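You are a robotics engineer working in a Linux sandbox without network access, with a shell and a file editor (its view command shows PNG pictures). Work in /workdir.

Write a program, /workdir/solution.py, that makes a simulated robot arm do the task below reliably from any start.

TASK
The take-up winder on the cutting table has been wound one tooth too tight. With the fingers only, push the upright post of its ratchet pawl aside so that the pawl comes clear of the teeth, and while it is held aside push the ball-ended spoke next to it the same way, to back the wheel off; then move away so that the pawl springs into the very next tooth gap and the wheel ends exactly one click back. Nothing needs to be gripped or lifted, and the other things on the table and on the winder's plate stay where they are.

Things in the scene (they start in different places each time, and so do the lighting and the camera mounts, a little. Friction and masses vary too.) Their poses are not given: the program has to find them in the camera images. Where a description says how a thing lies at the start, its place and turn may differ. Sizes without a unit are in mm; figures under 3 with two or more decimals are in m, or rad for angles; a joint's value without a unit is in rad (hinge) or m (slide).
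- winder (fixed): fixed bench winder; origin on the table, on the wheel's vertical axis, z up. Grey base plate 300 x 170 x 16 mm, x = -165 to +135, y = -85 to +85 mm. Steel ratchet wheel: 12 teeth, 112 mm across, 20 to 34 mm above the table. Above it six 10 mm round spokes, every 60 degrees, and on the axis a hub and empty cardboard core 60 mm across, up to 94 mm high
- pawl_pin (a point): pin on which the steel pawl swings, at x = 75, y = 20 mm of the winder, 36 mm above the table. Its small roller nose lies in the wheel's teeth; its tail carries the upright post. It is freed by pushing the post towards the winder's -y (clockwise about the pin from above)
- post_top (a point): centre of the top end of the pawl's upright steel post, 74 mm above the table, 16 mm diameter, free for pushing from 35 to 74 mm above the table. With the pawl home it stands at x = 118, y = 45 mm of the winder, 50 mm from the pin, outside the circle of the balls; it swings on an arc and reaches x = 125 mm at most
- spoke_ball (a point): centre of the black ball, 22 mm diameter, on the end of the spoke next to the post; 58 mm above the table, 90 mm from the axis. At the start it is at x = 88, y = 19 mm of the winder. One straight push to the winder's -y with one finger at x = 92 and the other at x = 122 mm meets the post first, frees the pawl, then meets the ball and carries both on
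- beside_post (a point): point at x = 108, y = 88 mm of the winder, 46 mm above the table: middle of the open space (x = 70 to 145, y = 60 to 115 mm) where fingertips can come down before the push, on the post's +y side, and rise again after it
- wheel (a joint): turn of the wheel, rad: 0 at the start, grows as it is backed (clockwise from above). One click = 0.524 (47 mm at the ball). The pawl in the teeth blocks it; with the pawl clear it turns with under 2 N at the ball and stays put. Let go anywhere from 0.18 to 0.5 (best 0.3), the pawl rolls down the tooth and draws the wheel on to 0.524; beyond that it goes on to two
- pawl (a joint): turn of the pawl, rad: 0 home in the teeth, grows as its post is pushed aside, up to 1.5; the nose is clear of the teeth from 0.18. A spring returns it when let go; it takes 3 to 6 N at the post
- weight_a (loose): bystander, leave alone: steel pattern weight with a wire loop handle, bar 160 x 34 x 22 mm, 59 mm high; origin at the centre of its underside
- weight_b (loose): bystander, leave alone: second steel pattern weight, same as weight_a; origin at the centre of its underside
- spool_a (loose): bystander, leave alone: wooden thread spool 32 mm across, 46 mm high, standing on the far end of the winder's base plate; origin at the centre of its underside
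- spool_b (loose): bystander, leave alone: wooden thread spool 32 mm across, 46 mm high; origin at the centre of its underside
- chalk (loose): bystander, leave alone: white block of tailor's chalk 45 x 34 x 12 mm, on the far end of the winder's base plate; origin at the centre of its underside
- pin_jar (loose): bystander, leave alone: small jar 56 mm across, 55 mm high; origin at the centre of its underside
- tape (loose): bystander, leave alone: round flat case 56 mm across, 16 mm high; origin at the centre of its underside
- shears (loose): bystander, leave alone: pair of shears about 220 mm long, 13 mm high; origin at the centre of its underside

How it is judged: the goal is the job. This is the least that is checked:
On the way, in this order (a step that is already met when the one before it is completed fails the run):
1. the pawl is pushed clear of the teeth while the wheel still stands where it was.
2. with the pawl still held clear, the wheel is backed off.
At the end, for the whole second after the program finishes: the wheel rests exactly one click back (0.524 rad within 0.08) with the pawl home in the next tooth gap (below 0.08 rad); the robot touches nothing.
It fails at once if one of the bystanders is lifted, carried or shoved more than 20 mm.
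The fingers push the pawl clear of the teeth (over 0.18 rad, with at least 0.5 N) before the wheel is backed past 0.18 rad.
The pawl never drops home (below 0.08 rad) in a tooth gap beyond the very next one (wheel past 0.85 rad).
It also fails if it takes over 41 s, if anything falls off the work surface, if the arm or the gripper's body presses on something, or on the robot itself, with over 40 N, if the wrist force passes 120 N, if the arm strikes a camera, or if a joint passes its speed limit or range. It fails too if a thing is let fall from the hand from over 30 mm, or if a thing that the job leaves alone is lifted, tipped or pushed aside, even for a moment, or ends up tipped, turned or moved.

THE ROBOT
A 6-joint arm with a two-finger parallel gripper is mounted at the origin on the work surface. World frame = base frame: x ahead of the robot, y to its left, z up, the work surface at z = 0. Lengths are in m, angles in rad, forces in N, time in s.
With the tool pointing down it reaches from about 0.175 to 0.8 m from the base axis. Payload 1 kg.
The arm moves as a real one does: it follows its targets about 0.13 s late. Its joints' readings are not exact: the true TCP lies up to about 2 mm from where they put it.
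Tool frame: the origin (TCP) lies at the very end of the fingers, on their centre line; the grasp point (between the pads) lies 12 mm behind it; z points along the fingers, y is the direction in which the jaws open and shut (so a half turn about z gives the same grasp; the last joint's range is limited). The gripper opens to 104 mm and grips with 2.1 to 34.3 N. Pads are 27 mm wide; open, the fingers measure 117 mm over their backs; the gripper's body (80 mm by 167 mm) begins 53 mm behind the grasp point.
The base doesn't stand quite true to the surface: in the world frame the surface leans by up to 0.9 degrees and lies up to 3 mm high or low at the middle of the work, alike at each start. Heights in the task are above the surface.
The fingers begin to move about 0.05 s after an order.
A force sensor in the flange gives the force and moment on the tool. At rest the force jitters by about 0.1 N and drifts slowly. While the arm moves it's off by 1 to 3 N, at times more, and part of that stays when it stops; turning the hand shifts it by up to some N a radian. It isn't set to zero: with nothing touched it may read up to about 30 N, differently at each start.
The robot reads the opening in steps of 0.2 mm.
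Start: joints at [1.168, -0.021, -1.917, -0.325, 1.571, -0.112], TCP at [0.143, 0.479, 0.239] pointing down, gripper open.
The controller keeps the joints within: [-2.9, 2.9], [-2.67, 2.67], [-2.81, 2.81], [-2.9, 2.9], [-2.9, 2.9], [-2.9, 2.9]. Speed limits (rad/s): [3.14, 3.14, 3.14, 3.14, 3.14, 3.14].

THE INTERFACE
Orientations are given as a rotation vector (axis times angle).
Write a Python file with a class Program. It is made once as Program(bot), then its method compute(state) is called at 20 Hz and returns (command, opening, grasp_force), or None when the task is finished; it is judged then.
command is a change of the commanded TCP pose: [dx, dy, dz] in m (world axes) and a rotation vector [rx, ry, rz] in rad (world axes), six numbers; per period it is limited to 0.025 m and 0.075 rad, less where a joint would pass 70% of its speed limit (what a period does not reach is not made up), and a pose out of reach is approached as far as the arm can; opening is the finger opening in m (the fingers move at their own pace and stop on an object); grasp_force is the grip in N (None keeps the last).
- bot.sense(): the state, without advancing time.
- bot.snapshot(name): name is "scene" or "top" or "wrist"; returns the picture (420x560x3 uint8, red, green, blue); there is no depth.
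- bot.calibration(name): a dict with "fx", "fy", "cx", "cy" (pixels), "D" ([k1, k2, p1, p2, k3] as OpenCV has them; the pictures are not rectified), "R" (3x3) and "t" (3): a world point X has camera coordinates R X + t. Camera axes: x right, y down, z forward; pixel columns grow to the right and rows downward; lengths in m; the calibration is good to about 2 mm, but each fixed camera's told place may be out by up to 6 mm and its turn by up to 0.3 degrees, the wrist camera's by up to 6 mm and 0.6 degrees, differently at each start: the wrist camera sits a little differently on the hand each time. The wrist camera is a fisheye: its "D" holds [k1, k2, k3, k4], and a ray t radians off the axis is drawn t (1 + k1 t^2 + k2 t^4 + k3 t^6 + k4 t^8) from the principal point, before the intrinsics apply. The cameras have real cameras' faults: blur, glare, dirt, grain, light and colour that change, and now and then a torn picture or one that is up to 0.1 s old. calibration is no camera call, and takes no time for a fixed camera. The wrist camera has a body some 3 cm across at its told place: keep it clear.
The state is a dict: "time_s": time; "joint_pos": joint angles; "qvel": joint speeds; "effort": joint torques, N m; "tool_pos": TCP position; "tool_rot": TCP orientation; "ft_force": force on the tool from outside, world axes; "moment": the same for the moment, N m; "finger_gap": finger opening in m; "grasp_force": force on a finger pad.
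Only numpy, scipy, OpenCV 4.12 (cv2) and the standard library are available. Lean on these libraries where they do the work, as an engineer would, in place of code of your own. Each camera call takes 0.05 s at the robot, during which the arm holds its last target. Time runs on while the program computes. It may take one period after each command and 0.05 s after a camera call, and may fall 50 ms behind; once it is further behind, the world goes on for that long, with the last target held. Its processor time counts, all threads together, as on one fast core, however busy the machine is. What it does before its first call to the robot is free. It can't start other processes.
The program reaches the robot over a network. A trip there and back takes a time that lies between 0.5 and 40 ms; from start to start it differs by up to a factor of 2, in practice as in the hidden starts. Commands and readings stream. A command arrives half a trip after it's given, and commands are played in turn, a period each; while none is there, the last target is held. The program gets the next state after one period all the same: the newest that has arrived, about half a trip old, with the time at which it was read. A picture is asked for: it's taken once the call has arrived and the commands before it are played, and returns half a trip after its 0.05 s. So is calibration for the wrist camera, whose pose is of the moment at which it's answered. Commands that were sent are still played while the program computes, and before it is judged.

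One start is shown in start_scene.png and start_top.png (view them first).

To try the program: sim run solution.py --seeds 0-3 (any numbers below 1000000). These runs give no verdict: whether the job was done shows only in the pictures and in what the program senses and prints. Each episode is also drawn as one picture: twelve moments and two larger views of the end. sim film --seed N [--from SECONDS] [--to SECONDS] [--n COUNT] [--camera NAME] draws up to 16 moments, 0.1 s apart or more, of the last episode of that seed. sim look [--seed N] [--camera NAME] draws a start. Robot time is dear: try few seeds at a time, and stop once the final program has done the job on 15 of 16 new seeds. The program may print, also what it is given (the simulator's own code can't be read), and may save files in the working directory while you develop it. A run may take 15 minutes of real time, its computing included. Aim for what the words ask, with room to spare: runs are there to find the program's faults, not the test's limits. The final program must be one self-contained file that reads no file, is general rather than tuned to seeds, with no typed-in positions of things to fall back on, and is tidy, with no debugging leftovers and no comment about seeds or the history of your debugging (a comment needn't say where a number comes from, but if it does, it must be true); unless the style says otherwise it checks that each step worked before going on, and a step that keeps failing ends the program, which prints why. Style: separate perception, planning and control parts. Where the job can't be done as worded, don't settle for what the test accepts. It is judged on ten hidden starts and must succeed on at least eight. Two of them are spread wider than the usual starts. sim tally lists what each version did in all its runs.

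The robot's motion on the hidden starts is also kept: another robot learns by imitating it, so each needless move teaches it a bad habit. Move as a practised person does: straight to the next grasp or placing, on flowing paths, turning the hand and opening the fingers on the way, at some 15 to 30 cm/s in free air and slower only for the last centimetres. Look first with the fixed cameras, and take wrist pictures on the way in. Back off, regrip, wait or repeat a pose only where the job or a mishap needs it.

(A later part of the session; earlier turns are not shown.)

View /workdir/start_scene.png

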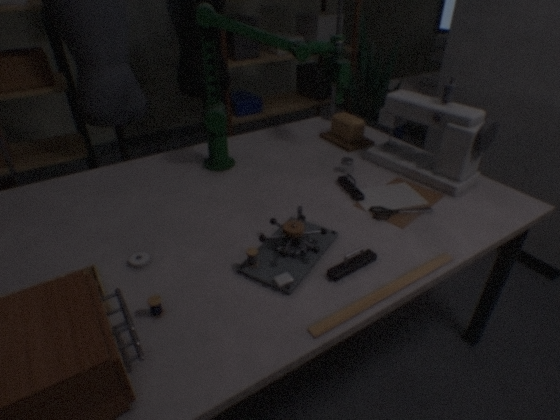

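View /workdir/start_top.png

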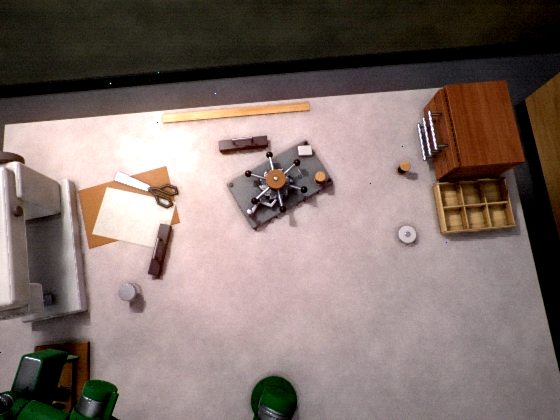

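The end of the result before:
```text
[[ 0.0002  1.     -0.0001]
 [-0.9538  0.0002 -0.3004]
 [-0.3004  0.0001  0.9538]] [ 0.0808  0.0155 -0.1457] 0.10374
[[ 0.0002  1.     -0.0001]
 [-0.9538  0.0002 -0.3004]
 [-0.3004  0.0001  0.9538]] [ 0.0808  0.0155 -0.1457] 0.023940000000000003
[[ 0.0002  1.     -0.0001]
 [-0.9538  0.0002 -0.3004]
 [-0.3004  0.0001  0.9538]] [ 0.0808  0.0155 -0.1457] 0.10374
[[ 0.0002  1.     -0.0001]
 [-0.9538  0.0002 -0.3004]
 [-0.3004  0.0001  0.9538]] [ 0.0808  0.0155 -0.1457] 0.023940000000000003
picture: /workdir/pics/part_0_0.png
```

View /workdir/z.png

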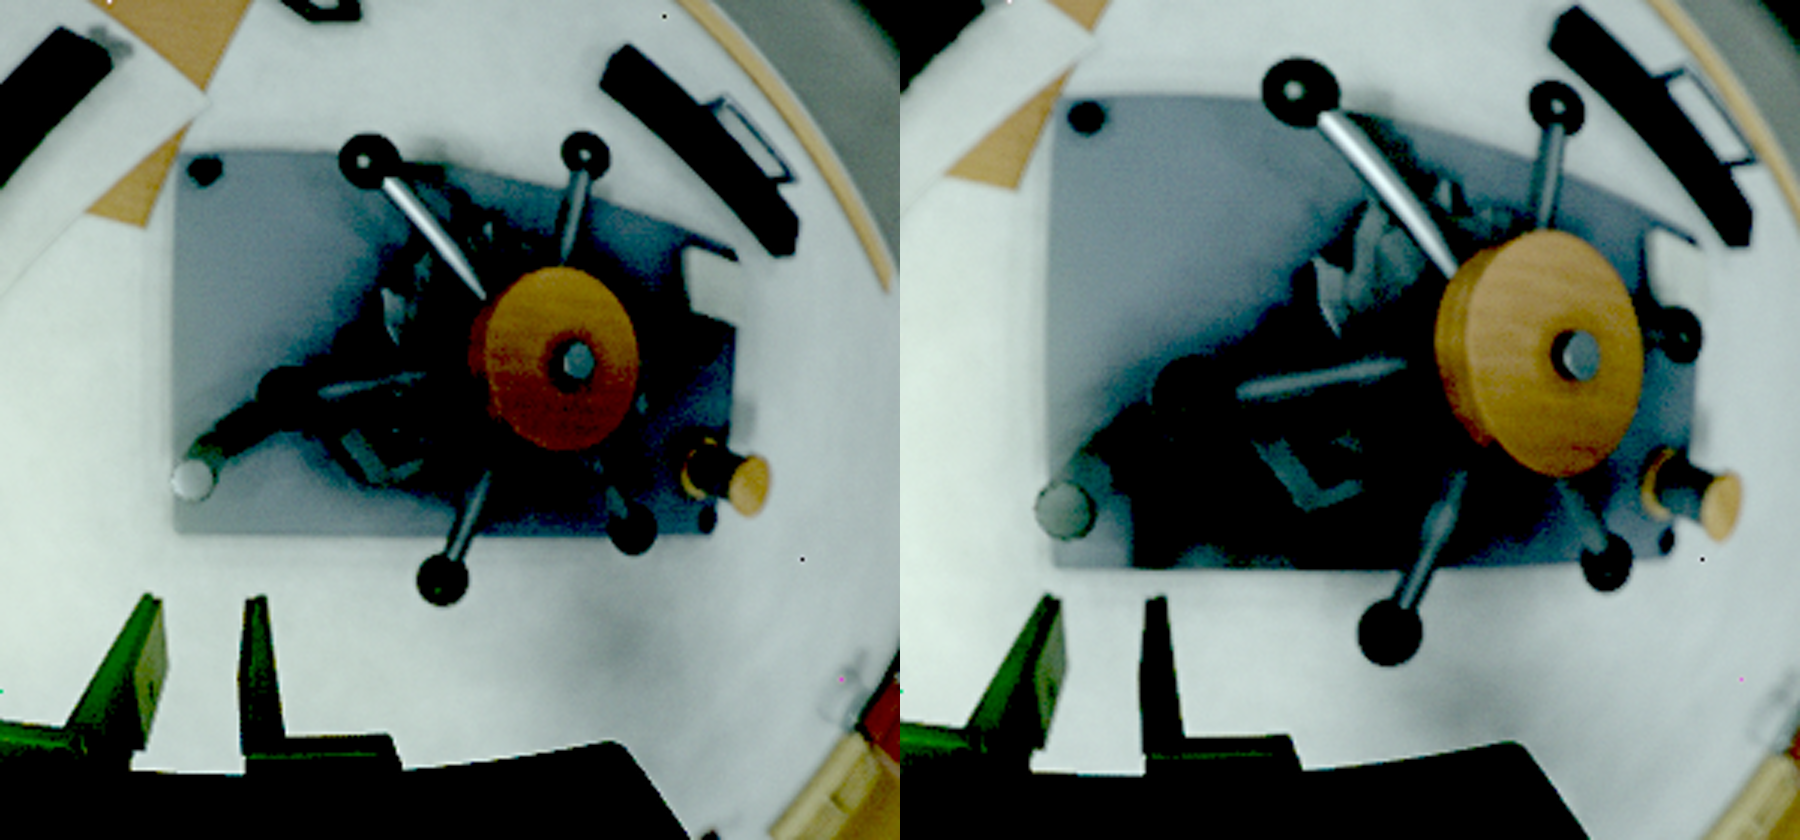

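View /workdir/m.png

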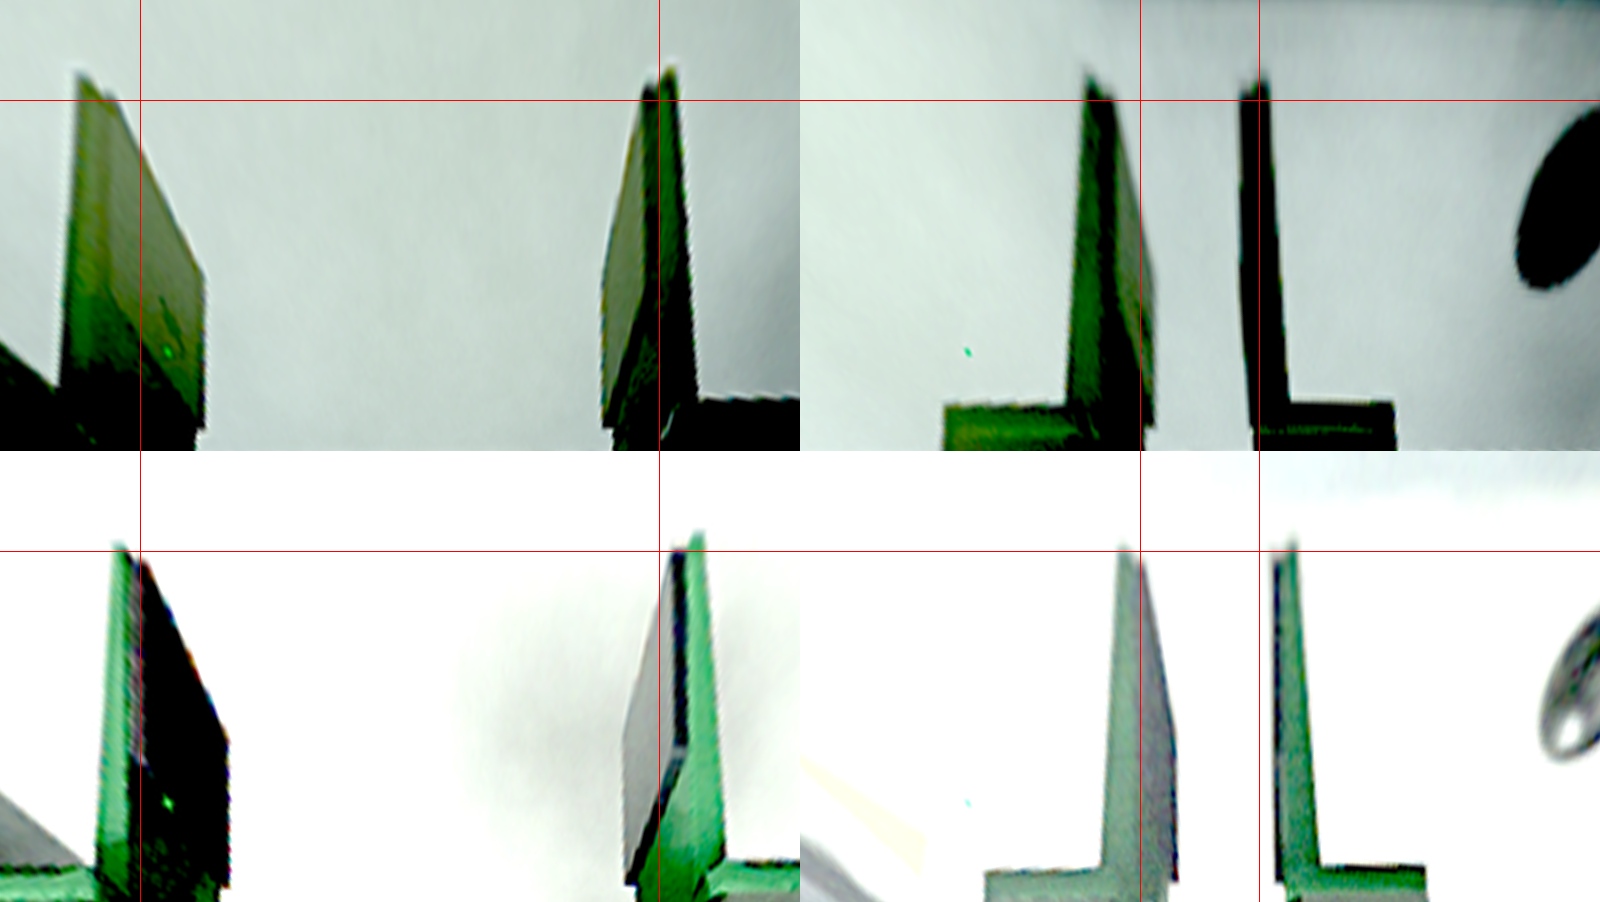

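```bash
cd /workdir; mkdir -p looks; for s in $(seq 100 139); do for c in wrist top; do f=$(sim look --seed $s --camera $c | awk '{print $2}'); mv $f looks/${c}_$s.png; done; done; python3 -c "
import cv2,numpy as np
I=[cv2.imread(f'looks/wrist_{i}.png')[215:325,130:430] for i in range(100,140)]
cv2.imwrite('m.png',np.vstack([np.hstack(I[k:k+5]) for k in range(0,40,5)]))
I=[cv2.resize(cv2.imread(f'looks/top_{i}.png')[90:330,120:480],None,fx=1,fy=1) for i in range(100,140)]
cv2.imwrite('z.png',np.vstack([np.hstack(I[k:k+5]) for k in range(0,40,5)]))
"
```

View /workdir/m.png

View /workdir/z.png

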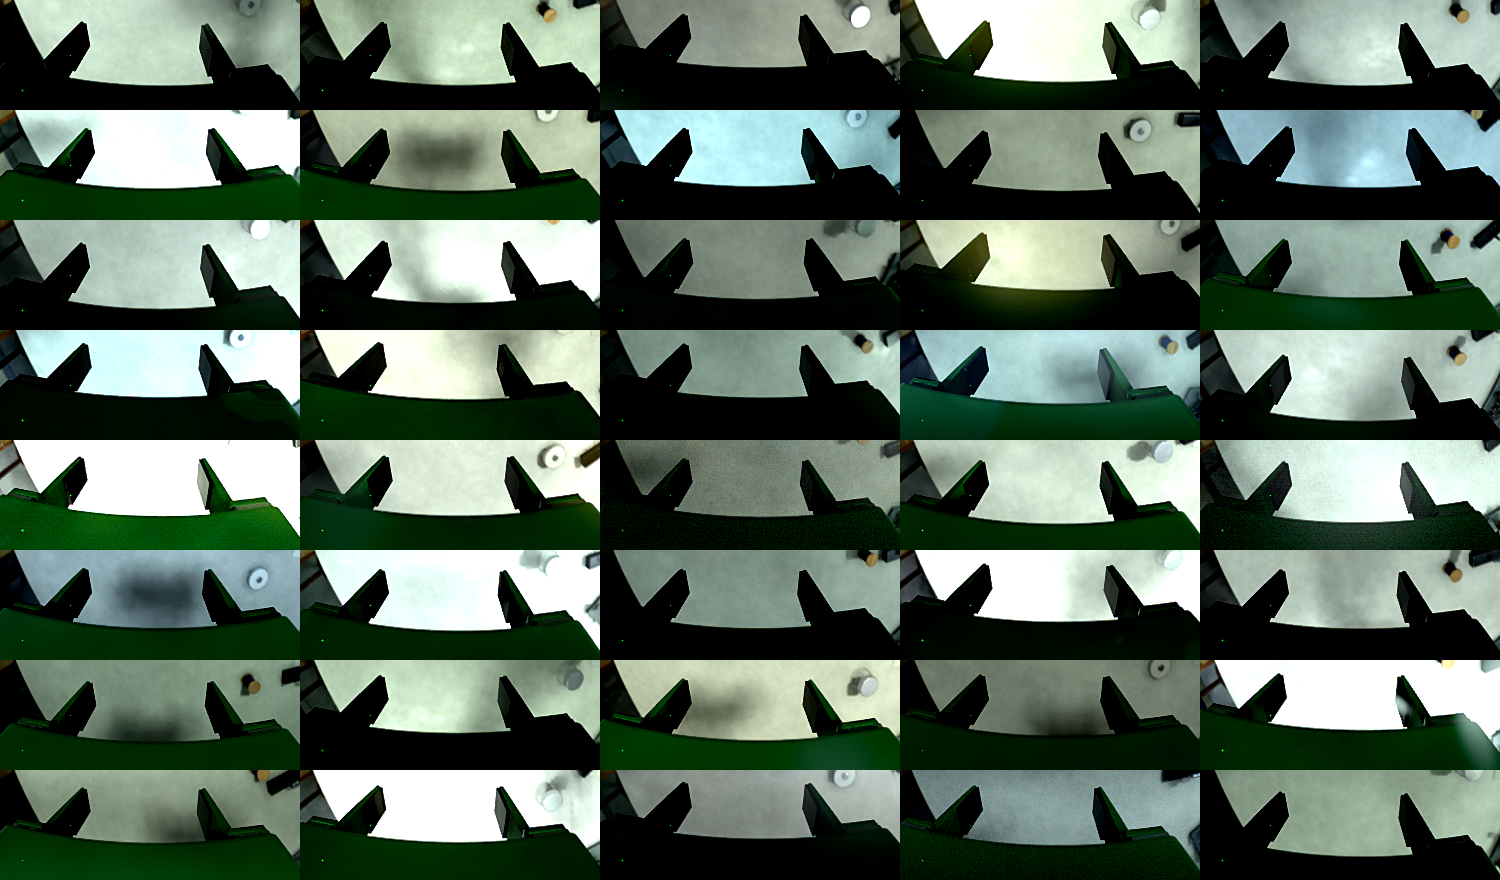

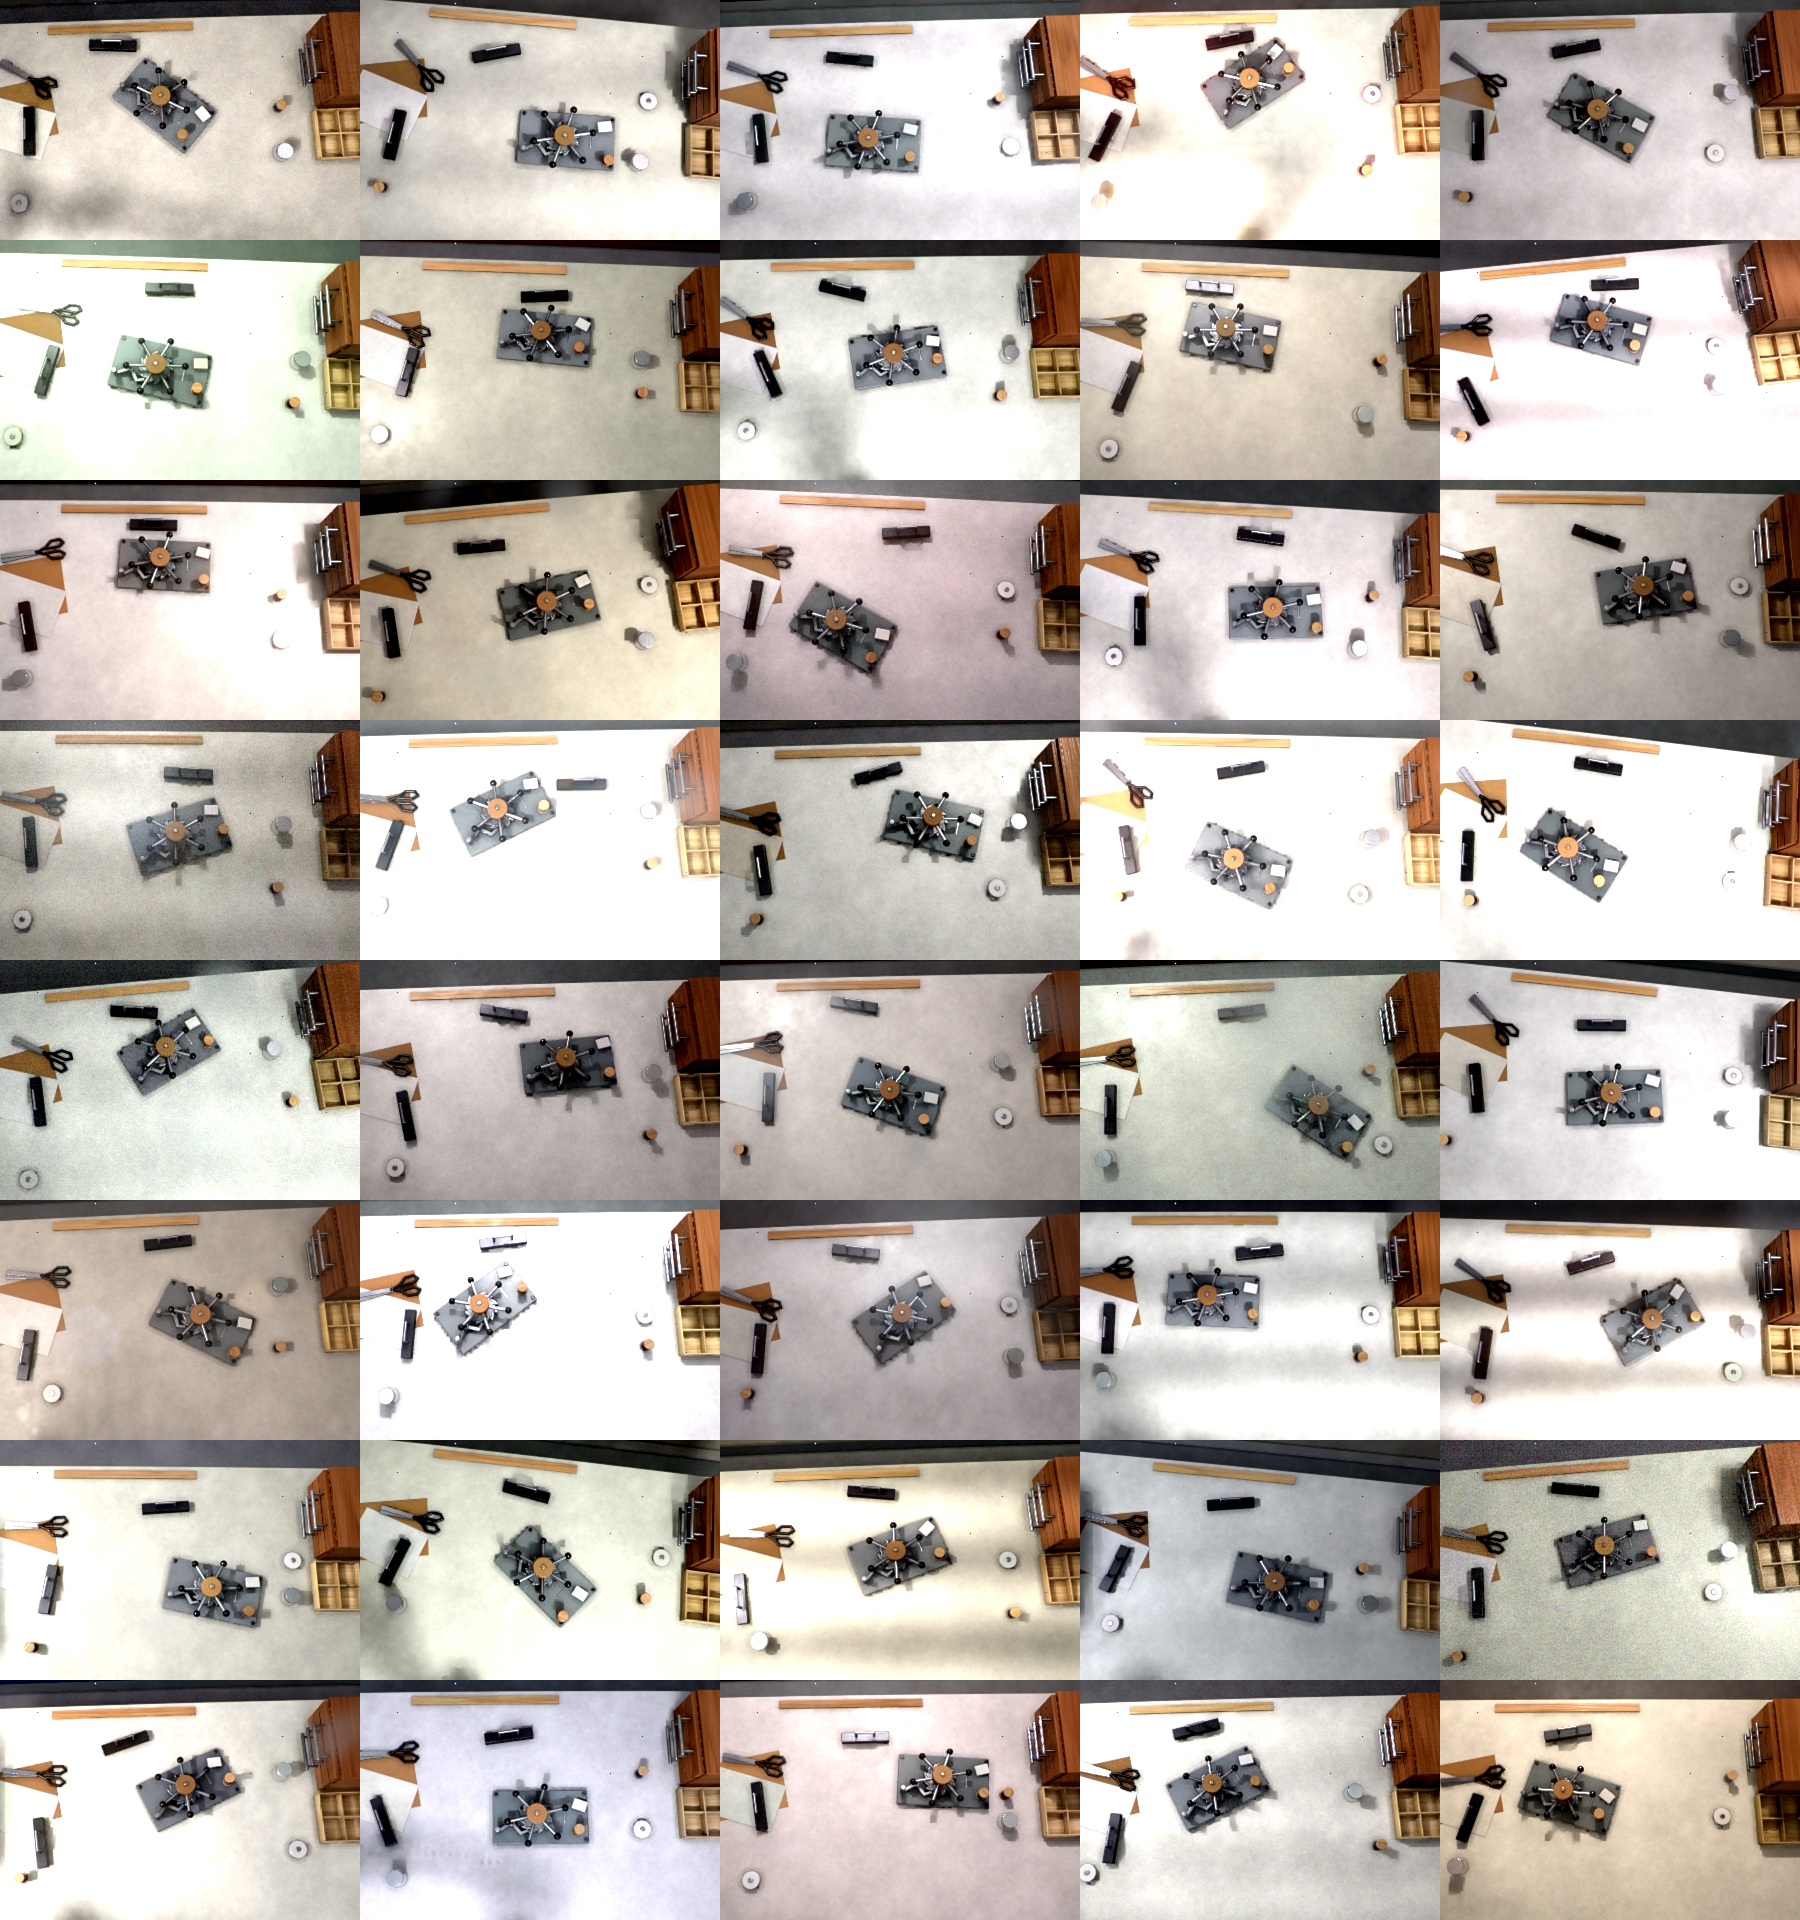

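```bash
cd /workdir; cat > dev/fm.py <<'E'
import pickle,glob,cv2,numpy as np
from scipy.spatial.transform import Rotation as Rot
from scipy.optimize import least_squares
from scipy import ndimage
np.set_printoptions(precision=2,suppress=True,linewidth=160)
log,pics,w=pickle.load(open(sorted(glob.glob('data/p1*'))[0],'rb'))
n,img,c,a,b=pics[1]
R=Rot.from_rotvec(b['tool_rot']).as_matrix(); Rc=c['R']@R; C=-Rc.T@(c['R']@b['tool_pos']+c['t'])
def proj(P,m):
    X=(P-C-m[:3])@(Rot.from_rotvec(m[3:6]).as_matrix()@Rc).T
    r=np.hypot(X[:,0],X[:,1]); t=np.arctan2(r,X[:,2]); k=c['D']; t2=t*t
    d=t*(1+t2*(k[0]+t2*(k[1]+t2*(k[2]+t2*k[3]))))/r
    return X[:,:2]*d[:,None]*[c['fx'],c['fy']]+[c['cx'],c['cy']]
def model(q,g=51.87):
    w,t0,t1,zt,bx,bz,pw,wt=q; S=[]
    for s in(-1,1):
        S+=[((w,s*(g+t0+(t1-t0)*4/50),-4),(w,s*(g+t1),-50),(0,s,0),14),
            ((10,s*g,zt),(-10,s*g,zt),(0,-s,1),8),
            ((-pw,s*g,-4),(-pw,s*g,-28),(0,-s,0),8),
            ((wt,s*(g+3),0),(wt,s*(g+5),0),(1,0,0),3)]
    S+=[((bx,-30,bz),(bx,35,bz),(1,0,0),14)]
    P=np.concatenate([np.linspace(a,b,n) for a,b,o,n in S])*1e-3
    T=np.concatenate([np.tile(np.subtract(b,a)/np.linalg.norm(np.subtract(b,a)),(n,1)) for a,b,o,n in S])
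    O=np.concatenate([np.tile(o,(n,1)) for a,b,o,n in S])
    return P,T,O,np.concatenate([[i]*s[3] for i,s in enumerate(S)])
def meas(L,q,m,W):
    P,T,O,_=model(q); u=proj(P,m); t=proj(P+1e-4*T,m)-u; t/=np.linalg.norm(t,axis=1)[:,None]
    n=t[:,::-1]*[1,-1]; n*=np.sign(((proj(P+1e-4*O,m)-u)*n).sum(1))[:,None]
    s=np.arange(-W,W+.01,.25); p=u[:,None]+s[None,:,None]*n[:,None]
    v=ndimage.map_coordinates(L,[p[...,1],p[...,0]],order=1); d=ndimage.gaussian_filter1d(v,3,axis=1,order=1,mode='nearest')
    k=d.argmax(1); return u+s[k][:,None]*n,n
q=np.array([13.5,6.5,10,0,40,-65,13.5,13.5]); Ls=[cv2.imread(f'looks/wrist_{i}.png').astype(np.float32).mean(2) for i in range(100,140)]
M=np.zeros((40,7)); sig=np.array([3e-3]*3+[.005]*3+[.5])
def res(m,q,e,n): return np.r_[((proj(model(q)[0],m)-e)*n).sum(1)/.4-m[6]/.4,m/sig]
for it,W in enumerate([12,8,4,3,3]):
    E=[meas(L,q,m,W) for L,m in zip(Ls,M)]
    M=np.array([least_squares(res,m,args=(q,*e),loss='soft_l1',x_scale=sig).x for m,e in zip(M,E)])
    if it>=2:
        def f(x): return np.concatenate([res(x[8+7*i:15+7*i],x[:8],*E[i]) for i in range(40)]+[[(x[3])/.01,(x[6]-13.5)/.01,(x[4]-40)/.1]])
        n=len(res(M[0],q,*E[0])); S=np.zeros((40*n+3,288),bool); S[:,:8]=1
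        for i in range(40): S[i*n:(i+1)*n,8+7*i:15+7*i]=1
        x=least_squares(f,np.r_[q,M.ravel()],jac_sparsity=S,loss='soft_l1',x_scale=np.r_[np.ones(8),np.tile(sig,40)],max_nfev=20).x
        q=x[:8]; M=x[8:].reshape(40,7)
    print(q,(M*[1e3,1e3,1e3,57,57,57,1]).mean(0),(M*[1e3,1e3,1e3,57,57,57,1]).std(0))
r=np.array([res(m,q,*e)[:-7]*.4 for m,e in zip(M,E)]); g=model(q)[3]
for k in range(9): print(k,np.median(r[:,g==k],0),r[:,g==k].std())
out=[]
for i in (5,20,13):
    im=cv2.imread(f'looks/wrist_{100+i}.png'); im=(255*(im/255.)**.5).astype(np.uint8); im=cv2.resize(im[225:315,150:400],None,fx=7,fy=7,interpolation=cv2.INTER_CUBIC)
    for u in proj(model(q)[0],M[i]): cv2.circle(im,tuple(((u-[150,225]+.5)*7).astype(int)),2,(0,0,255),-1)
    out.append(im)
cv2.imwrite('m.png',np.vstack(out))
E
time python3 dev/fm.py
```

View /workdir/m.png

```text
[ 13.5   6.5  10.    0.   40.  -65.   13.5  13.5] [ 1.89 -0.04 -0.45  0.78 -0.04  0.12  0.74] [2.83 2.77 4.32 1.73 0.6  0.48 0.29]
[ 13.5   6.5  10.    0.   40.  -65.   13.5  13.5] [ 2.04 -0.08 -0.85  0.86 -0.04  0.18  0.73] [4.31 2.31 5.26 2.36 0.36 0.64 0.32]
[ 11.26   6.14   9.34   0.    55.72 -99.17  13.5   11.56] [-1.06  0.01  0.36  0.29 -0.01  0.08 -0.16] [2.3  2.5  3.09 1.51 0.17 0.64 0.18]
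[  11.34    6.11    9.27    0.     63.19 -113.98   13.5    11.84] [-1.08  0.02  0.15  0.25 -0.02  0.06 -0.13] [1.8  2.52 2.65 1.29 0.19 0.58 0.17]
[  11.21    6.26    9.42    0.     68.15 -123.89   13.5    11.88] [-1.17  0.    0.04  0.19 -0.01  0.12 -0.12] [1.53 2.63 2.44 1.19 0.19 0.57 0.15]
0 [-0.1  -0.14  0.03  0.02 -0.01 -0.04  0.05 -0.02 -0.02 -0.03  0.03  0.01  0.12  0.11] 0.3297890462750282
1 [-0.02  0.01 -0.04 -0.04  0.01 -0.01  0.07 -0.01] 0.21664288090804287
2 [-0.02 -0.04 -0.01 -0.02 -0.03 -0.04 -0.02 -0.02] 0.18676051230123447
3 [ 0.15 -0.16 -0.1 ] 0.44244855344129824
4 [-0.   -0.01  0.01  0.04 -0.01  0.01  0.01 -0.03 -0.   -0.    0.01  0.02  0.06  0.03] 0.27535696242593133
5 [-0.05 -0.06 -0.08 -0.03 -0.03 -0.08  0.01  0.01] 0.31116809462757467
6 [ 0.01  0.01 -0.    0.02  0.09  0.03 -0.02  0.02] 0.23161490004722066
7 [ 0.35 -0.15 -0.09] 0.5202984079493304
8 [ 1.21  0.74 -0.31 -0.6   0.4  -0.59 -0.35 -0.01  0.1  -0.1  -0.04  0.06 -0.16  0.76] 1.9685321308979418

real	0m28.384s
user	0m26.182s
sys	0m2.687s
```

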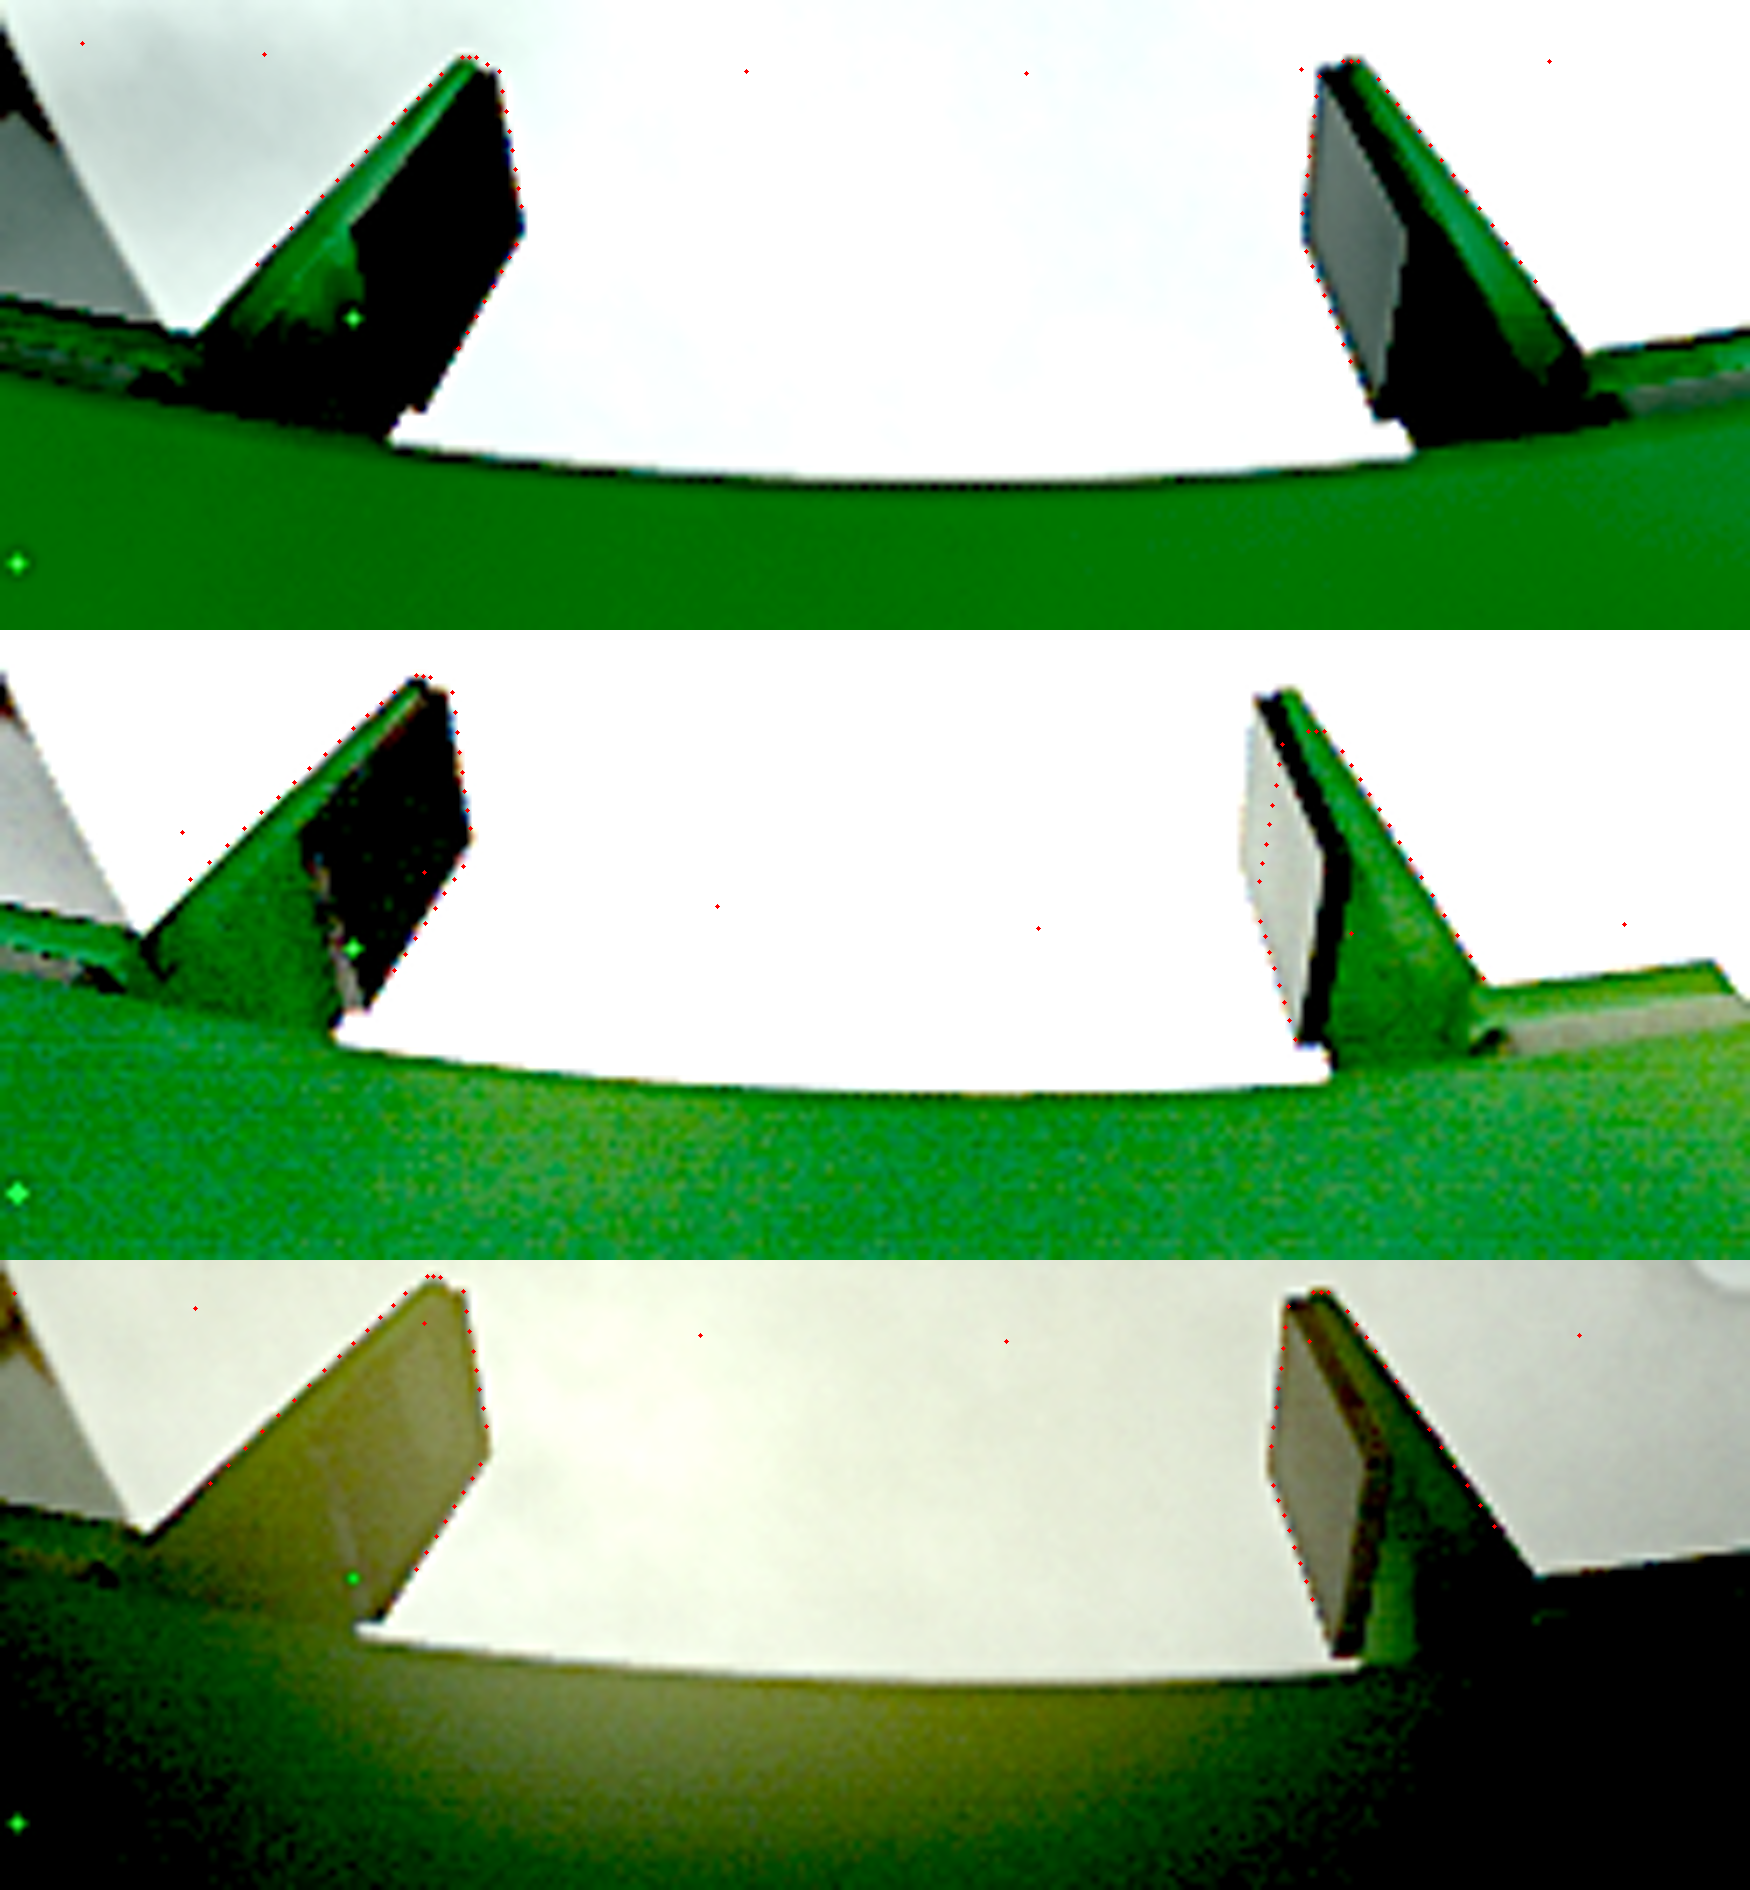

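```bash
cd /workdir; python3 - <<'E'
s=open('dev/fm.py').read()
s=s.replace("q=np.array([13.5,6.5,10,0,40,-65,13.5,13.5])","q=np.array([12,6.2,9.4,0,40,-102,13.5,12.5])")
s=s.replace("((bx,-30,bz),(bx,35,bz),(1,0,0),14)","((bx,-2,bz),(bx,24,bz),(1,0,0),14)")
s=s.replace("k=d.argmax(1)","k=d.argmax(1) if W<20 else 0")
s=s.replace("    s=np.arange(-W,W+.01,.25);","    W=np.where(_==8,W*(2 if W>5 else 1),W)[:,None]; s=np.arange(-24,24+.01,.25);").replace("k=d.argmax(1) if W<20 else 0","k=np.where(abs(s)<=W,d,-1e9).argmax(1)")
s=s.replace("loss='soft_l1',x_scale=sig","loss='soft_l1' if it<2 else 'cauchy',x_scale=sig").replace("jac_sparsity=S,loss='soft_l1'","jac_sparsity=S,loss='cauchy'").replace("(x[4]-40)/.1]","(x[4]-40)/10]").replace("[12,8,4,3,3]","[10,8,4,3,3,2,2]")
s+="\nprint((M*[1e3,1e3,1e3,57,57,57,1]))"
open('dev/fm.py','w').write(s)
E
time python3 dev/fm.py
```

View /workdir/m.png

```text
[  12.     6.2    9.4    0.    40.  -102.    13.5   12.5] [-0.54  0.02  0.21  0.24 -0.    0.1   0.11] [2.39 2.82 1.97 0.42 0.43 0.25 0.28]
[  12.     6.2    9.4    0.    40.  -102.    13.5   12.5] [-0.06  0.04 -0.    0.47 -0.01  0.07  0.11] [2.14 2.6  1.93 0.47 0.22 0.27 0.22]
[  11.94    6.17    9.5     0.12   39.99 -102.04   13.42   12.4 ] [ 0.03 -0.01 -0.07  0.52 -0.05  0.05  0.09] [2.1  2.56 1.92 0.47 0.16 0.25 0.1 ]
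[  11.93    6.19    9.51    0.14   39.99 -102.04   13.38   12.38] [-0.02  0.14 -0.06  0.5  -0.01  0.02  0.08] [2.09 2.62 1.92 0.48 0.16 0.25 0.09]
[  11.9     6.21    9.53    0.15   39.98 -102.05   13.36   12.39] [-0.05  0.15 -0.06  0.48 -0.01  0.03  0.06] [2.1  2.64 1.92 0.47 0.16 0.24 0.09]
[  11.89    6.22    9.53    0.16   39.97 -102.05   13.34   12.39] [-0.08  0.16 -0.06  0.47 -0.01  0.03  0.06] [2.1  2.64 1.92 0.47 0.15 0.25 0.09]
[  11.88    6.22    9.54    0.17   39.96 -102.06   13.33   12.4 ] [-0.1   0.18 -0.05  0.46 -0.    0.02  0.05] [2.11 2.67 1.92 0.47 0.16 0.24 0.09]
0 [-0.02 -0.02  0.03  0.06  0.03  0.02 -0.02 -0.02 -0.   -0.03 -0.   -0.04 -0.02 -0.02] 0.1575832342332593
1 [-0.02 -0.05  0.   -0.05 -0.01  0.03  0.03  0.02] 0.1708201996504421
2 [-0.03 -0.03 -0.01 -0.01  0.01  0.02  0.02  0.01] 0.1366397616495613
3 [ 0.19 -0.17 -0.09] 0.22044609253933178
4 [-0.03 -0.03 -0.01 -0.   -0.03 -0.04 -0.05 -0.03 -0.03  0.01 -0.02 -0.03  0.02  0.02] 0.1425339944125475
5 [-0.02 -0.05 -0.03 -0.01 -0.05 -0.04  0.   -0.05] 0.18092672021184827
6 [-0.02 -0.02 -0.03 -0.03  0.05  0.03  0.03 -0.01] 0.13974438538972955
7 [ 0.51 -0.06 -0.06] 0.3445792869925885
8 [-0.03 -0.01 -0.03  0.02  0.   -0.02 -0.02 -0.03 -0.03 -0.01 -0.01 -0.02 -0.02 -0.01] 0.1326038688008155
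[[ 2.35  0.92  0.23 -0.1   0.09  0.23  0.1 ]
 [ 1.08 -0.09  1.26 -0.15  0.03 -0.24  0.1 ]
 [-0.69  1.69 -3.33  1.08  0.23 -0.07 -0.1 ]
 [ 1.41 -2.76 -0.41 -0.02 -0.08  0.16  0.13]
 [ 1.83  2.07  0.9   0.    0.14  0.04  0.12]
 [-1.3  -5.08  1.43  0.37 -0.09 -0.36  0.12]
 [-1.35 -0.5   2.24  0.17 -0.07 -0.07  0.04]
 [ 0.58 -1.4  -1.12  0.69 -0.15 -0.44  0.06]
 [ 3.63  0.74 -2.82  0.23 -0.02  0.2   0.05]
 [-1.27 -5.37  1.39  0.64  0.07  0.49  0.04]
 [ 1.9   0.29  2.13 -0.13  0.   -0.05  0.18]
 [ 1.32 -0.6   0.62  0.26  0.01 -0.43  0.13]
 [-1.01 -2.8   1.52  0.44  0.05 -0.3   0.06]
 [-4.02  0.13  1.61  0.99  0.24  0.29 -0.04]
 [ 2.18  0.48 -2.39  0.54  0.06 -0.16  0.02]
 [-0.    0.19 -3.68  1.47 -0.12  0.07  0.03]
 [-3.44  3.03  0.83  1.17 -0.07  0.36 -0.  ]
 [-0.6   0.25 -3.42  1.07  0.14  0.19 -0.11]
 [-1.03  1.88 -1.04  0.34 -0.04  0.39 -0.06]
 [ 2.82 -1.18  1.18 -0.82  0.05  0.33  0.16]
 [-0.26  3.14 -0.29  0.76  0.03  0.19  0.43]
 [-3.54 -3.28  2.93  0.56  0.02 -0.15  0.03]
 [ 1.82 -1.04 -2.47  0.47 -0.04  0.32 -0.01]
 [ 0.04  0.95  2.04  0.1  -0.05 -0.2   0.13]
 [ 3.76  0.   -1.85  0.45 -0.02 -0.34  0.15]
 [-1.2  -2.15  0.91  0.16 -0.1   0.05 -0.01]
 [ 1.2   2.83 -0.08  0.42  0.19 -0.01  0.12]
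 [ 1.89  0.86 -1.83  0.48 -0.42 -0.1   0.03]
 [-3.53 -3.55  1.63  0.87 -0.17  0.21  0.03]
 [ 1.19  2.63 -1.7  -0.01 -0.02  0.08  0.02]
 [ 2.2  -4.69 -1.13  0.14  0.04 -0.29  0.06]
 [-1.45  2.41 -0.12  0.89 -0.03 -0.21 -0.05]
 [-1.65 -2.21  2.1  -0.01 -0.07  0.01  0.03]
 [-3.24  0.12  2.86  0.83 -0.06  0.15 -0.02]
 [-1.83  4.39 -1.02  0.96  0.1   0.4   0.04]
 [ 1.78  1.92 -4.21  0.57 -0.1  -0.17 -0.05]
 [-0.97  4.59 -1.14  0.82 -0.2  -0.06  0.1 ]
 [-3.8  -1.7   1.14  1.26  0.07  0.2  -0.04]
 [-2.2   6.56  1.41  0.63 -0.29  0.05 -0.03]
 [ 1.34  3.51  1.59 -0.17  0.59  0.05  0.09]]

real	0m45.364s
user	0m43.351s
sys	0m1.816s
```

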